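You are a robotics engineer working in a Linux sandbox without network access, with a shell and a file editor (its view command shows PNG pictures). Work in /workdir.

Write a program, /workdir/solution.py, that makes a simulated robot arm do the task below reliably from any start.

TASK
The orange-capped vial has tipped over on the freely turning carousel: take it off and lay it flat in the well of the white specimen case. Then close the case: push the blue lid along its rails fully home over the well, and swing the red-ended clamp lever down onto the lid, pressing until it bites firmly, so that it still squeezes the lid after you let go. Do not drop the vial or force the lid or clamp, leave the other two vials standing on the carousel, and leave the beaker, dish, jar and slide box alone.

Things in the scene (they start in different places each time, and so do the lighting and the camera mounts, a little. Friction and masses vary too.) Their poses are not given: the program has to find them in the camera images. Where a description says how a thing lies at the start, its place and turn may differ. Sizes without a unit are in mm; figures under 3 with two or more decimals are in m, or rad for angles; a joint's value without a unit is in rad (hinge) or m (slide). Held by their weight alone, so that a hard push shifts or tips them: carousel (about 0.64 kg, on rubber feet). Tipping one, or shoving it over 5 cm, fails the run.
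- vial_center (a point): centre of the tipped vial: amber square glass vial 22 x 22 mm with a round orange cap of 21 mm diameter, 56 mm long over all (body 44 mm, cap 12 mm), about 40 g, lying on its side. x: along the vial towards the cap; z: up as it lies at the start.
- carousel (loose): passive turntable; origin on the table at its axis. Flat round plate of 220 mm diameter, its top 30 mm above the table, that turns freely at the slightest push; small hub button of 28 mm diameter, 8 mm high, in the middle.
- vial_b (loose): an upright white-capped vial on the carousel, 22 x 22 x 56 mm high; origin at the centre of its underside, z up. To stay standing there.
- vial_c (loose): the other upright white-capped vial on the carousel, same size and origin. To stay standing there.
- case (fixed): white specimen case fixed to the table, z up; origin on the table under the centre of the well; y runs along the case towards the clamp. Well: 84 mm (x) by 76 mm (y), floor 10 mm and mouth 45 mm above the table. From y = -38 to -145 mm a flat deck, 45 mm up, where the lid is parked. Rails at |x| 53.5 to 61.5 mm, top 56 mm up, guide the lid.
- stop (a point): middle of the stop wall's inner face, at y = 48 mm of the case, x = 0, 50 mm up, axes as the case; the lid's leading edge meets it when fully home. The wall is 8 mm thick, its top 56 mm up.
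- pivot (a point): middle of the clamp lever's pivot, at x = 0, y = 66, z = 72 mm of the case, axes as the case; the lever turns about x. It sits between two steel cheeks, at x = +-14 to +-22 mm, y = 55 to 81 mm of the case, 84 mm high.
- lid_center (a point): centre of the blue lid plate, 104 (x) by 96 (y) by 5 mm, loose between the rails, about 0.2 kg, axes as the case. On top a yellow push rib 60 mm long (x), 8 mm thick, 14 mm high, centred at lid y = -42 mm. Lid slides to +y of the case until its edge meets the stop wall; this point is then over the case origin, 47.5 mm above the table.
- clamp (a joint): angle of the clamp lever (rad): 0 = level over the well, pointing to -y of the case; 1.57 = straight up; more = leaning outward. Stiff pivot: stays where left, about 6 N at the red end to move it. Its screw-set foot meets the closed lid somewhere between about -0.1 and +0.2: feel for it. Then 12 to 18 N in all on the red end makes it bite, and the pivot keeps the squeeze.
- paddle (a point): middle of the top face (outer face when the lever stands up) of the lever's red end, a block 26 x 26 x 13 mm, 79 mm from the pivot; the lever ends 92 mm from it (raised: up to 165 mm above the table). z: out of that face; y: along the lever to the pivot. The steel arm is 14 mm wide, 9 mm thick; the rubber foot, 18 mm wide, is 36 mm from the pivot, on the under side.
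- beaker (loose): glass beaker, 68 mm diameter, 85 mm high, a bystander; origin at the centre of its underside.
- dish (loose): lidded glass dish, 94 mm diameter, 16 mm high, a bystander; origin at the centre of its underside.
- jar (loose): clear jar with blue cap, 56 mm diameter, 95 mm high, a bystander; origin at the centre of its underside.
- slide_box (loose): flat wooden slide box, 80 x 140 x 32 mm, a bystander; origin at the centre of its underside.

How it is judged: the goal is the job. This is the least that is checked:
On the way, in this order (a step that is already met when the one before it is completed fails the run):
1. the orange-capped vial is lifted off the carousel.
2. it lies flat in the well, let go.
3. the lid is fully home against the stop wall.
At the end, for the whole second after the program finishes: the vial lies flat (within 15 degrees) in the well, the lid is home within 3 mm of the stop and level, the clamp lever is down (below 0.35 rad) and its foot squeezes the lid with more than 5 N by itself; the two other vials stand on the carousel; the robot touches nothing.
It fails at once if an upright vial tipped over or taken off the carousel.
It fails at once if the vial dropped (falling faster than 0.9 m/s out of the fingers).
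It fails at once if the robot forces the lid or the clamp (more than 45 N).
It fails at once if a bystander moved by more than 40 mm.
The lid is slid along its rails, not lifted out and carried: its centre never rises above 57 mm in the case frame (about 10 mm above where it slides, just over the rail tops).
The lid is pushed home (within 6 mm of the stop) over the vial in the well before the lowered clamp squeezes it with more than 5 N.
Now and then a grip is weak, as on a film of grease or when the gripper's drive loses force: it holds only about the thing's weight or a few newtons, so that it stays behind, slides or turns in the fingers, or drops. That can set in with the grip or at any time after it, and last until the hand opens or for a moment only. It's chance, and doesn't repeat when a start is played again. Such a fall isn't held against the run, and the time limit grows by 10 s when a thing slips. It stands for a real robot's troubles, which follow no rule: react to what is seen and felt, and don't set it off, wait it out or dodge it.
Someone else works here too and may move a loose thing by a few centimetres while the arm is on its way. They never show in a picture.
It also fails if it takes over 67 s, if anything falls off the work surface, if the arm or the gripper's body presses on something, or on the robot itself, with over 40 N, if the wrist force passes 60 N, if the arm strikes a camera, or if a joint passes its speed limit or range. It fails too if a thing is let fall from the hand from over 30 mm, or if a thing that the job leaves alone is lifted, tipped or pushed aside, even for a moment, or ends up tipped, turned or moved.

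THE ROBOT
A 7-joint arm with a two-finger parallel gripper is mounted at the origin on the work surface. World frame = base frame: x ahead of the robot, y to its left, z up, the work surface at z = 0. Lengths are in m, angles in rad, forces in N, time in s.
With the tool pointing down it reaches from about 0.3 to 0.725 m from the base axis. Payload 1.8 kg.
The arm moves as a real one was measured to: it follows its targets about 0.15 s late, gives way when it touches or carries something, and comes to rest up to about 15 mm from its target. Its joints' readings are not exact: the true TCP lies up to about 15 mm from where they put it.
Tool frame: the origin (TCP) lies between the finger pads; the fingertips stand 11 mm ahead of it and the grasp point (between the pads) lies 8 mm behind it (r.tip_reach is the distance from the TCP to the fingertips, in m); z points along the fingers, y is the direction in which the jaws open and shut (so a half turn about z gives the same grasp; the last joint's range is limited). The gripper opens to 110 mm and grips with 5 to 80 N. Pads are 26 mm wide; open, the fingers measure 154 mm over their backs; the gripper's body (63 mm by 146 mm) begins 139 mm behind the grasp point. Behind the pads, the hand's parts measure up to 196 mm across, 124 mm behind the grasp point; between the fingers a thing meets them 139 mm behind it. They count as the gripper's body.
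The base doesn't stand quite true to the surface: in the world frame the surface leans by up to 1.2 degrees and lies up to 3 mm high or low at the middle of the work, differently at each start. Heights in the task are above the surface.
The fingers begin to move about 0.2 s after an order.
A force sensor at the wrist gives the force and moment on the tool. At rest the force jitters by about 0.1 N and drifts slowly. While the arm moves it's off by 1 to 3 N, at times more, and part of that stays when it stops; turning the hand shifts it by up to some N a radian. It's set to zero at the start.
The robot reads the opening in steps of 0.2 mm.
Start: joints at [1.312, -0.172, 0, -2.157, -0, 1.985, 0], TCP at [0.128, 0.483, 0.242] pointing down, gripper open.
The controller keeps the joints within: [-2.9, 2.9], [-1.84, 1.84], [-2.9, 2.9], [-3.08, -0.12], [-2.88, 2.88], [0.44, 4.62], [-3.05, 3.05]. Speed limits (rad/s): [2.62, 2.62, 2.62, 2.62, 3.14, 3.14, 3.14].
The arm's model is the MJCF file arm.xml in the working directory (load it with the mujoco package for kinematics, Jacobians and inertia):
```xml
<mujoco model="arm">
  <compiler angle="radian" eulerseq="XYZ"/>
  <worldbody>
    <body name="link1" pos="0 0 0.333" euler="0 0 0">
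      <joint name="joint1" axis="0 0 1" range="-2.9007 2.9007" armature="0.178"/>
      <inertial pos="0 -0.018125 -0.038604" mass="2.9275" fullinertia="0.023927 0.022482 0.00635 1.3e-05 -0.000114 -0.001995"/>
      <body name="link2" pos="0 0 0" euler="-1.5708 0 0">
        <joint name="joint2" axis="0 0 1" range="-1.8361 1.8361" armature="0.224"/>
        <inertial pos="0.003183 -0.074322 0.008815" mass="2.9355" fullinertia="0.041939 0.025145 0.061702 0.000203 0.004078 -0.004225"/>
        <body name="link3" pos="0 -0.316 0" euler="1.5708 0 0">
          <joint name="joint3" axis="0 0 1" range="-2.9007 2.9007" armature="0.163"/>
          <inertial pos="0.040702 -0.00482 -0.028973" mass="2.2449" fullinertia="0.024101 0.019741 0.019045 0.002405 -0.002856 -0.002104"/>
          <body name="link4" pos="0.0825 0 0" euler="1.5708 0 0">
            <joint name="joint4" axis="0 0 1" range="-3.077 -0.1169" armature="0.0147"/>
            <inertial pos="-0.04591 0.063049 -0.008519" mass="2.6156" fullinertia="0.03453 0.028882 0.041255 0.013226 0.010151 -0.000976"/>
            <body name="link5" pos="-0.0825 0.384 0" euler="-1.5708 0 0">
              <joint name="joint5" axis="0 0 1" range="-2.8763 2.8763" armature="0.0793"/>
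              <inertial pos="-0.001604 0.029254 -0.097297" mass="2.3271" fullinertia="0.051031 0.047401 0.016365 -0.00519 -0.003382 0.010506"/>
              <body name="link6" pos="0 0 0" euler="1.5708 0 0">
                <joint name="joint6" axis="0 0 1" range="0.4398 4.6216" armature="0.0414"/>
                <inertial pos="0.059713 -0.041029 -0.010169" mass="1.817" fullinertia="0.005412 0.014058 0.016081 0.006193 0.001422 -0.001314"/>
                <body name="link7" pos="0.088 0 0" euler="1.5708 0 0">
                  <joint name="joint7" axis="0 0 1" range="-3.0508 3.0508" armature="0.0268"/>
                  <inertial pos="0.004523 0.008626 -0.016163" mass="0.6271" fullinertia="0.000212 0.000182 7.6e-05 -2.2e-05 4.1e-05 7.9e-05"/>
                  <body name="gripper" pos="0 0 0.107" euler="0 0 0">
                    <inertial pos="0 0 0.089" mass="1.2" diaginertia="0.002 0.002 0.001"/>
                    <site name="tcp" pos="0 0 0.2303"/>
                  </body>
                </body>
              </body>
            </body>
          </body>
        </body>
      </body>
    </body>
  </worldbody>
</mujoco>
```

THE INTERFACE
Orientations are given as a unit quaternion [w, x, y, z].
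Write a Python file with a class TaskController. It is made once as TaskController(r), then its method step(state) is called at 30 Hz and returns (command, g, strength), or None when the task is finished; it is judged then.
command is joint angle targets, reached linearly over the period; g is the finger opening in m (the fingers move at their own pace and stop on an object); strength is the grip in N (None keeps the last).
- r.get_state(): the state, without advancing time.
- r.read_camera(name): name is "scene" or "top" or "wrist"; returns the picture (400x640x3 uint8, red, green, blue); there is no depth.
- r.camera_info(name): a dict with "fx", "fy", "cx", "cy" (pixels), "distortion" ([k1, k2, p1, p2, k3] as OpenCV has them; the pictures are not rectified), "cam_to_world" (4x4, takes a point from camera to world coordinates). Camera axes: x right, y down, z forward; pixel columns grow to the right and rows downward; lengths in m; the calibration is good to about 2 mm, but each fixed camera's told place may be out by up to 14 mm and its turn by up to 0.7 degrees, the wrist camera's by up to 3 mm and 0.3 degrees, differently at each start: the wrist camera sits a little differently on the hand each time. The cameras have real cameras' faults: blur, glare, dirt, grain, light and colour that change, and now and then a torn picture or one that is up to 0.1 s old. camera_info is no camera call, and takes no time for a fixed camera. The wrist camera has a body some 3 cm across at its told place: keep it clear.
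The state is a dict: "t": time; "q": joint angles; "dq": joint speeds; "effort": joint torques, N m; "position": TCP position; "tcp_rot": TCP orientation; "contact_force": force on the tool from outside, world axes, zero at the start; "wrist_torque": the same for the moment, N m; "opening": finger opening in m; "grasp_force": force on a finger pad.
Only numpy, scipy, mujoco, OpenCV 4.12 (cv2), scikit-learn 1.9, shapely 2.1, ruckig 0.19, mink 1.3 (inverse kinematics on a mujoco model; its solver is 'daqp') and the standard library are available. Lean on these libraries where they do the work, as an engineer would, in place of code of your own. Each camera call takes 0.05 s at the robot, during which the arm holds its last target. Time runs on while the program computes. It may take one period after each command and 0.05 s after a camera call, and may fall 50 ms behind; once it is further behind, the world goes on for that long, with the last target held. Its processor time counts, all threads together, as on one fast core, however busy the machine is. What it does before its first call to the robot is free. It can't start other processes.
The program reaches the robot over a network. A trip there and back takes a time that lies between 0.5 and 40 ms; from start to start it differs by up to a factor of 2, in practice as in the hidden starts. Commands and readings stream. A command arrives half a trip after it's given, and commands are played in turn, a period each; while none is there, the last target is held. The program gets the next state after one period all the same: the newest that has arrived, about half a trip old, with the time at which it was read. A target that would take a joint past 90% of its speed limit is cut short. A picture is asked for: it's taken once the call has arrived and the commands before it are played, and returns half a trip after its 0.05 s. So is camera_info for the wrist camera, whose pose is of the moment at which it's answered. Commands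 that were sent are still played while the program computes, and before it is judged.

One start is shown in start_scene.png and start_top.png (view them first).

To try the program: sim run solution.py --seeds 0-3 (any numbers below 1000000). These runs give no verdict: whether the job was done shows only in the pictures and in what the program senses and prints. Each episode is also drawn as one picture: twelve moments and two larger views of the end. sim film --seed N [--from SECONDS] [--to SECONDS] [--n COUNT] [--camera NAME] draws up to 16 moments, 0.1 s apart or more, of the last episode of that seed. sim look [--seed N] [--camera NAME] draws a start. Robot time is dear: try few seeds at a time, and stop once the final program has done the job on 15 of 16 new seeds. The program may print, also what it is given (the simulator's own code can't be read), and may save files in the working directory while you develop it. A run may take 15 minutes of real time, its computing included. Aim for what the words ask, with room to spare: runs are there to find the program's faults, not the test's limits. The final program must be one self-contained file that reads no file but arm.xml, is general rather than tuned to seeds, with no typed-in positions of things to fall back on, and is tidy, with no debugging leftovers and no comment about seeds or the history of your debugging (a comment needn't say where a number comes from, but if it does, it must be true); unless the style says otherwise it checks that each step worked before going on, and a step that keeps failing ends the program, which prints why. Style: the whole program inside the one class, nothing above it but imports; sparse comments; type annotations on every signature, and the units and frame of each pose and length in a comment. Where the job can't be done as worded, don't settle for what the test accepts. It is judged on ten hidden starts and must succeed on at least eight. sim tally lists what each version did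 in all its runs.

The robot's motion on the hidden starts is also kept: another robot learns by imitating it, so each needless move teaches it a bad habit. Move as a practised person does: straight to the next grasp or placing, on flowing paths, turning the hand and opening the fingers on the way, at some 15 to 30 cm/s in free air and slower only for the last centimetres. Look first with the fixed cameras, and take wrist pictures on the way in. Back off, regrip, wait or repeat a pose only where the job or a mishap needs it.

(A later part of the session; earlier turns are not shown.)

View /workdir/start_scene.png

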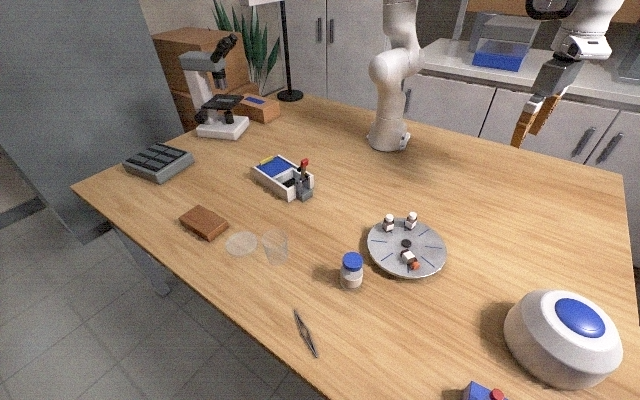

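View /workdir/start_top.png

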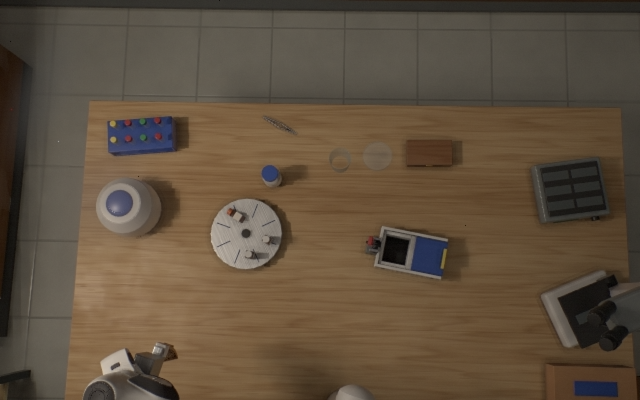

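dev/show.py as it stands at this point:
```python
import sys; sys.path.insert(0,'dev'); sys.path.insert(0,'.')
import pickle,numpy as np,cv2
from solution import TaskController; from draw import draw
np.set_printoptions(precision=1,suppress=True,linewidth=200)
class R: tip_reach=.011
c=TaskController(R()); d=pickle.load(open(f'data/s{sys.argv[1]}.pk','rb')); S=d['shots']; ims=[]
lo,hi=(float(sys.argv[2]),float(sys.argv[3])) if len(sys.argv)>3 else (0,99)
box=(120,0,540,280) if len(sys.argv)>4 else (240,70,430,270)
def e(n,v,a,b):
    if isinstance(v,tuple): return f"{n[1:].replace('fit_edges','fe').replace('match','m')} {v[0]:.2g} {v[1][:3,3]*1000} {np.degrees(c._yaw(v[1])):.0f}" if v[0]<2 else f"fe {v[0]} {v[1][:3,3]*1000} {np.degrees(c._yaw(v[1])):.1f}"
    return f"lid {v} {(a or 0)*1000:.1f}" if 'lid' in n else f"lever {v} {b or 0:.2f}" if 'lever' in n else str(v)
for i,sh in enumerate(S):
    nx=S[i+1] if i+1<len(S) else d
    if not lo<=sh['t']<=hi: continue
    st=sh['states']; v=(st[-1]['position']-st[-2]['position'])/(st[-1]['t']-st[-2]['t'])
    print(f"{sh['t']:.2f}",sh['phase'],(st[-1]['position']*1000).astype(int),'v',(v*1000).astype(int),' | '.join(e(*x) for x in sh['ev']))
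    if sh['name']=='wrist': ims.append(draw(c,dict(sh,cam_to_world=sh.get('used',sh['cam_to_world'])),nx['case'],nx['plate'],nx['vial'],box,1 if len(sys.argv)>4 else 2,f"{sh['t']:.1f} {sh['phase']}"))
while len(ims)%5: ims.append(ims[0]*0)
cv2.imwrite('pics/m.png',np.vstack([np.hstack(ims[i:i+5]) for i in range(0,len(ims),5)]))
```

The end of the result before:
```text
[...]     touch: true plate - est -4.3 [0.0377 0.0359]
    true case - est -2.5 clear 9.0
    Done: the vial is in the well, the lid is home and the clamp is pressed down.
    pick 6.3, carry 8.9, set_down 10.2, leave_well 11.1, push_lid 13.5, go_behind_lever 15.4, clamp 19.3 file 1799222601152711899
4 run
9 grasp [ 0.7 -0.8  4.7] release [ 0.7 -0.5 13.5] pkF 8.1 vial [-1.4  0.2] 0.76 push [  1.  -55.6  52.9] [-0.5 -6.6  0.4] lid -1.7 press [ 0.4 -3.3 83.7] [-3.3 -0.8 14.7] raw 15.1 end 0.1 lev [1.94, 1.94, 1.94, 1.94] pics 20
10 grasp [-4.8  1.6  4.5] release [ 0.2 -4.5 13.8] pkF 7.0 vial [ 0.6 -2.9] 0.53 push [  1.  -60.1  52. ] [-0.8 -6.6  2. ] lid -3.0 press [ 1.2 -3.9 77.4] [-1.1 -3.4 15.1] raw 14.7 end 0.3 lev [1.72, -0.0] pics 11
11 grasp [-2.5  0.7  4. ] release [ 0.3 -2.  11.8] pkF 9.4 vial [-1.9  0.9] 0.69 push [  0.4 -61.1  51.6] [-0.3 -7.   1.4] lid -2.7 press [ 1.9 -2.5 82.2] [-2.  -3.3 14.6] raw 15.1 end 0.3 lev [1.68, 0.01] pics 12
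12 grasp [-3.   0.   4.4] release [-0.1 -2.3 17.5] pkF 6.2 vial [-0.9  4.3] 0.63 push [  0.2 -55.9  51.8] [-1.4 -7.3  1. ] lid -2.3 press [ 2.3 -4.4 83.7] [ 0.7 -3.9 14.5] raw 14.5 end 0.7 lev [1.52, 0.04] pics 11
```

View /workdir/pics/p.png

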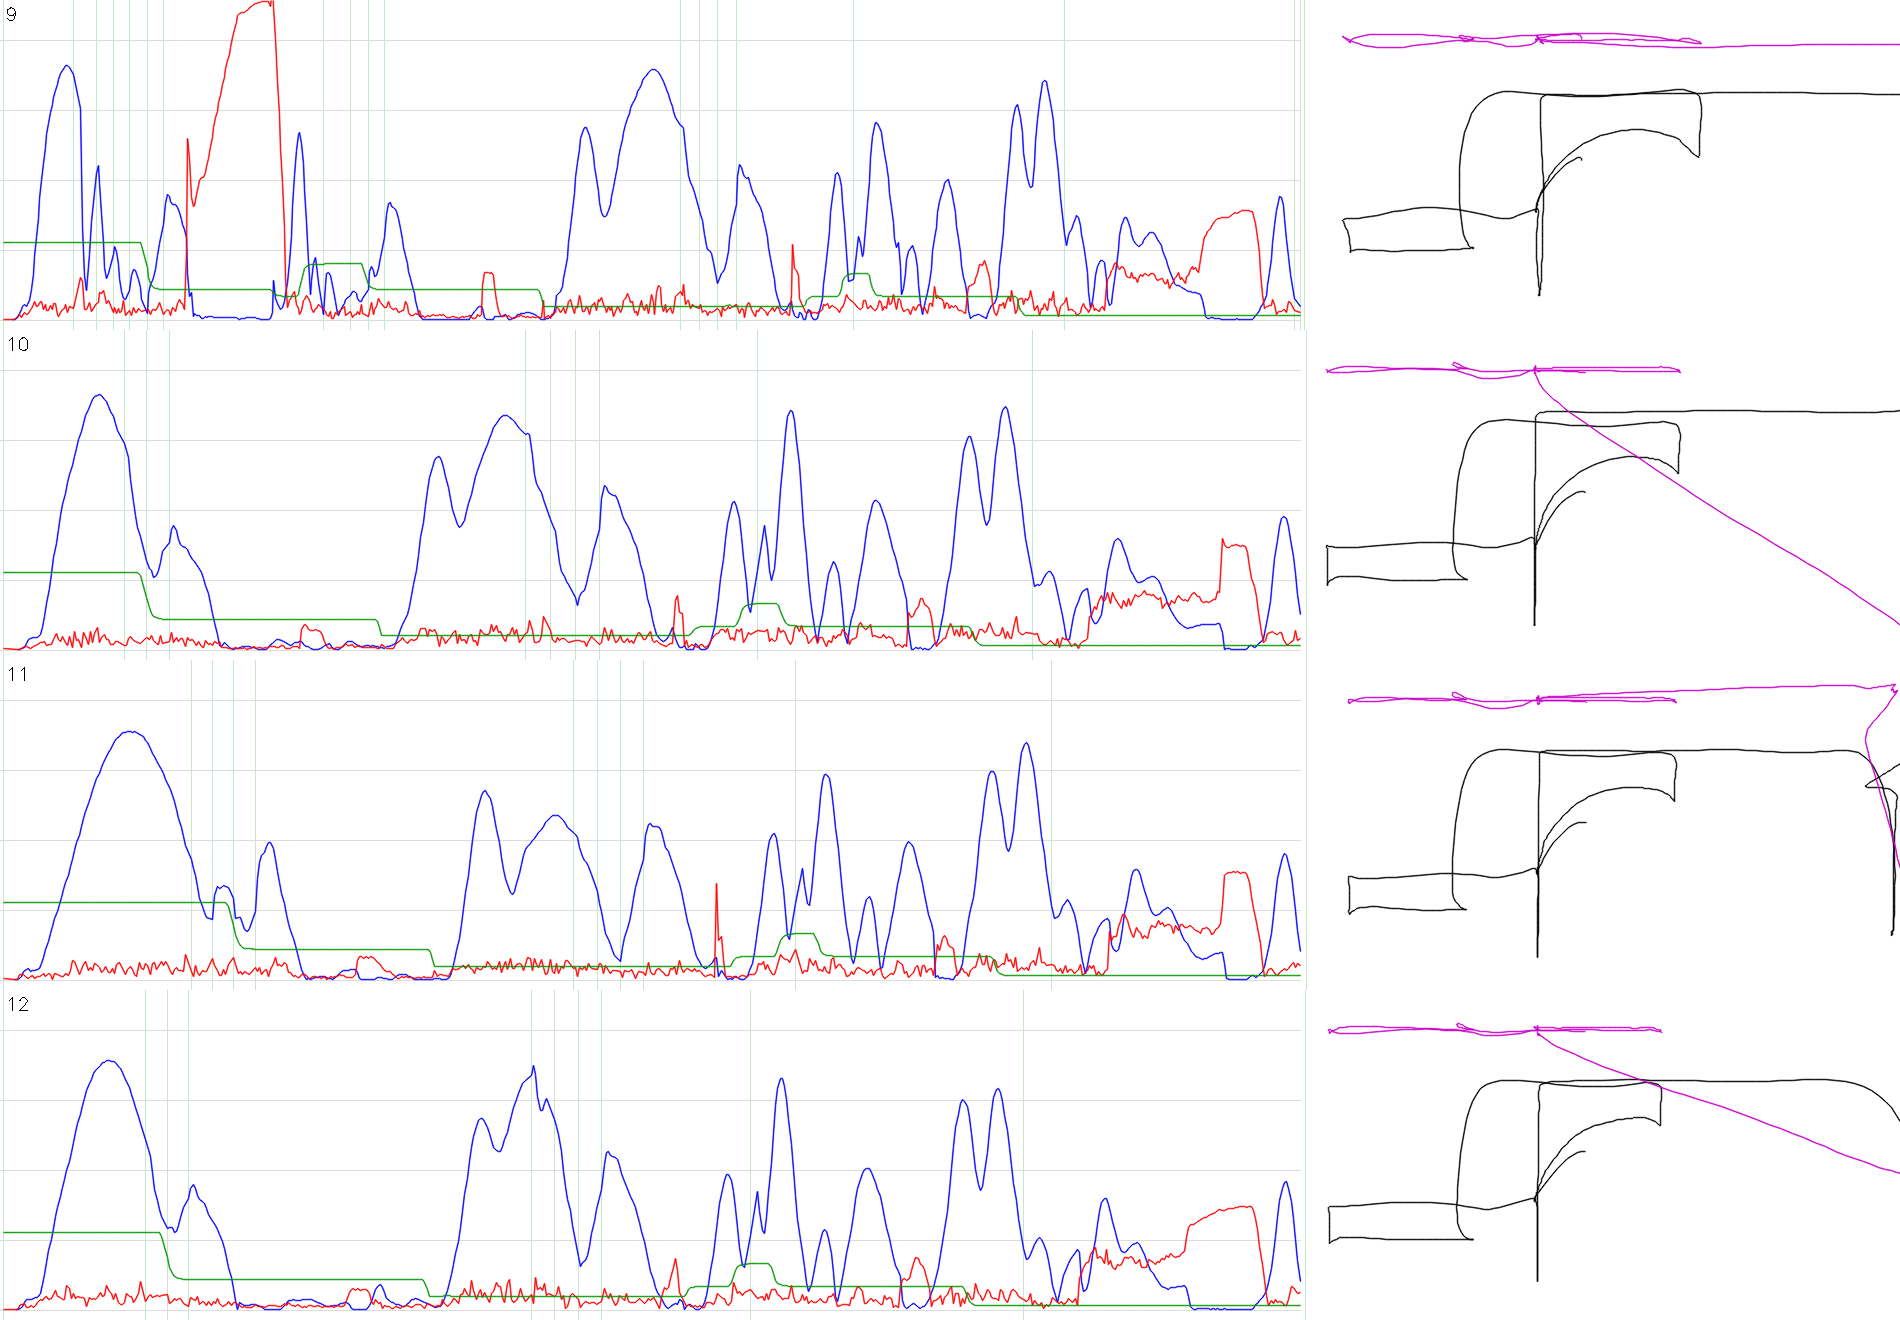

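```bash
cd /workdir; python dev/show.py 12 0 4;  python dev/show.py 11 0 4; python dev/show.py 9 | cut -c1-420
```

View /workdir/pics/m.png

```text
0.06  [127 482 241] v [0 0 0] m_plate 0.93 [504. 236.  30.] 0 | m 0.7 [543. 251.  47.] -151 | m 0.73 [609.7 -82.5  50. ] -15 | fe 131 [595.3 -74.6  44.1] -11.6 | fe 357 [602.6 -77.5   8.8] -11.5 | lid True -107.7 | lever True 1.52
2.18 _pick [476 265 180] v [ 196 -122  -49] m_plate 0.82 [500. 224.  30.] 0 | fe 75 [498.8 226.2  37.7] 0.0 | m 0.7 [537.8 244.2  54.7] -154 | m 0.71 [537.8 242.8  54.7] -157 | True
2.51 _pick [521 241 166] v [100 -33 -36] m_plate 0.72 [502.8 226.2  37.7] 0 | fe 63 [500.4 224.6  35.9] 0.0 | m 0.67 [539.4 241.2  53.8] -152 | m 0.66 [539.4 239.8  53.8] -153 | True
2.83 _pick [542 238 134] v [  22  -11 -160] m_plate 0.53 [504.4 224.6  36.8] 0 | fe 43 [501.3 223.9  33.9] 0.0 | m 0.65 [539.4 239.8  53.8] -152 | m 0.64 [540.8 239.8  53.8] -153 | True
0.06  [127 482 241] v [0 0 0] m_plate 0.86 [580. 164.  30.] 0 | m 0.76 [634. 170.  47.] -120 | m 0.79 [ 546.7 -110.5   50. ] -15 | fe 197 [ 545.4 -113.     6.6] -16.2 | fe 328 [ 546.4 -113.6    0.4] -16.1 | lid True -91.2 | lever True 1.68
2.88 _pick [592 166 171] v [136 -92 -27] m_plate 0.85 [604. 160.  30.] 0 | fe 72 [604.  160.8  29. ] 0.0 | m 0.81 [658.  166.8  46. ] -121 | m 0.82 [656.6 168.2  46. ] -120 | True
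3.20 _pick [624 151 165] v [88  6 -6] m_plate 0.85 [604.  160.8  29. ] 0 | fe 70 [604.3 160.3  28.6] 0.0 | m 0.82 [656.9 167.7  45.8] -120 | m 0.82 [656.9 167.7  45.8] -119 | True
3.52 _pick [661 166 160] v [ 88  22 -55] m_plate 0.7 [604.3 160.3  28.8] 0 | fe 47 [604.3 159.7  29.2] 0.0 | m 0.81 [656.9 167.1  46. ] -120 | m 0.8 [656.9 167.1  46. ] -119 | True
3.84 _pick [660 165 132] v [  -1   -3 -106] m_plate 0.57 [604.3 159.7  29. ] 0 | fe 47 [604.6 160.2  28.1] 0.0 | m 0.8 [657.2 167.6  45.8] -119 | m 0.8 [657.2 166.2  45.8] -119 | True
0.06  [127 482 241] v [0 0 0] m_plate 0.9 [400. 324.  30.] 0 | m 0.64 [379. 291.  47.] 58 | m 0.73 [ 460.3 -264.5   50. ] 12 | fe 169 [ 467.2 -267.4   22.6] 9.2 | fe 345 [ 468.4 -269.9   10.1] 9.2 | lid True -90.6 | lever True 1.94
1.43 _pick [298 330 197] v [ 250 -225  -84] m_plate 0.8 [388. 324.  30.] 0 | fe 69 [384.9 322.5  35.9] 0.0 | m 0.63 [360.9 289.5  52.9] 55 | m 0.63 [360.9 289.5  52.9] 55 | False | m 0.55 [357.9 292.5  52.9] 49 | m 0.63 [360.7 289.7  52.9] 57 | False | m 0.55 [314.5 250.5  52.9] -137 | False | m 0.53 [353.5 312.1  52.9] -22 | True
1.87 _pick [355 279 178] v [ 158 -142  -55] m_plate 0.88 [388.9 318.5  35.9] 0 | fe 78 [388.4 319.3  34.1] 0.0 | m 0.49 [357.  305.9  52. ] -20 | m 0.49 [357.  307.3  52. ] -19 | True
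2.19 _pick [370 276 162] v [-31  95 -13] m_plate 0.87 [388.4 319.3  35. ] 0 | fe 74 [387.8 318.6  33.4] 0.0 | m 0.47 [356.4 306.6  51.1] -16 | m 0.48 [356.4 306.6  51.1] -16 | True
2.52 _pick [365 294 162] v [-16  43  -7] m_plate 0.88 [387.8 318.6  34.1] 0 | fe 79 [386.8 317.9  33.2] 0.0 | m 0.49 [358.4 308.9  50.8] -30 | m 0.5 [355.6 304.7  50.8] -17 | True
2.85 _pick [358 305 160] v [  5  -9 -10] m_plate 0.83 [386.8 317.9  33.8] 0 | fe 68 [386.  317.3  32.8] 0.0 | m 0.47 [357.8 307.1  50.3] -30 | m 0.47 [355.  304.3  50.3] -17 | True
3.17 _pick [358 301 132] v [ -10   -6 -142] m_plate 0.76 [386.  317.3  33.3] 0 | fe 65 [385.7 317.6  33.4] 0.0 | m 0.47 [357.7 307.6  50.3] -30 | m 0.48 [353.5 303.4  50.3] -17 | True
6.27 _look_for_vial [351 298 131] v [10  8  3] m 0.76 [360.6 286.   50.3] 51 | m 0.79 [362.  286.   50.3] 52 | True
6.80 _pick [362 299 139] v [ 16 -32   5] m_plate 0.81 [385.7 317.6  33.3] 0 | fe 69 [386.4 317.8  32.6] 0.0 | m 0.74 [359.7 286.2  50. ] 52 | m 0.77 [361.1 286.2  50. ] 52 | True
7.13 _pick [365 287 140] v [  6 -44 -19] m_plate 0.79 [386.4 317.8  33. ] 0 | fe 66 [387.  318.2  32.5] 0.0 | m 0.76 [361.7 286.6  49.7] 60 | m 0.78 [361.7 286.6  49.7] 53 | True
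7.46 _pick [363 280 116] v [   0    4 -124] m_plate 0.78 [387.  318.2  32.7] 0 | fe 63 [388.6 320.2  31.5] 0.0 | m 0.73 [363.2 285.6  49.5] 54 | m 0.76 [363.2 287.   49.5] 55 | True
13.18 _carry [ 431 -178  201] v [  43 -271   -3] m 0.76 [ 456.3 -274.4   52.5] 9 | fe 111 [ 457.5 -278.2   16.3] 9.1 | fe 204 [ 457.1 -281.5    7.4] 8.5 | lid True -90.6
13.55 _carry [ 446 -251  200] v [  29 -147    0] fe 143 [ 455.7 -279.1   12.7] 9.1 | fe 322 [ 455.7 -279.2    8.3] 9.1 | lid True -93.6
13.91 _carry [ 453 -284  198] v [  2 -34 -33] fe 131 [ 454.8 -277.9   13.1] 9.7 | fe 257 [ 455.2 -278.     8.9] 9.5 | lid True -93.1
14.27 _carry [ 452 -284  160] v [  -4   10 -173] fe 128 [ 455.1 -278.4   13.5] 9.6 | fe 246 [ 455.3 -278.4    9.4] 9.4 | lid True -92.5
16.53 _leave_well [ 452 -291  104] v [-24 -56 -29] fe 135 [ 455.7 -279.7   10. ] 9.2 | fe 237 [ 455.7 -279.5    7.9] 9.3 | m 0.73 [ 455.4 -278.6   35.2] -80 | m 0.76 [ 454.  -278.6   35.2] -81 | True
20.63 _go_behind_lever [ 431 -157  202] v [-27 101 -42] fe 154 [ 455.4 -278.6   12.9] 9.4 | fe 296 [ 455.5 -279.7    9.2] 9.4 | lid True -1.7
25.09 _clamp [ 451 -250  147] v [-22   2 -18] lever False 1.94
25.19 _clamp [ 450 -250  146] v [-11  -2  -9] lever False 1.94
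25.28 _clamp [ 449 -250  146] v [0 0 0] lever False 1.94
```

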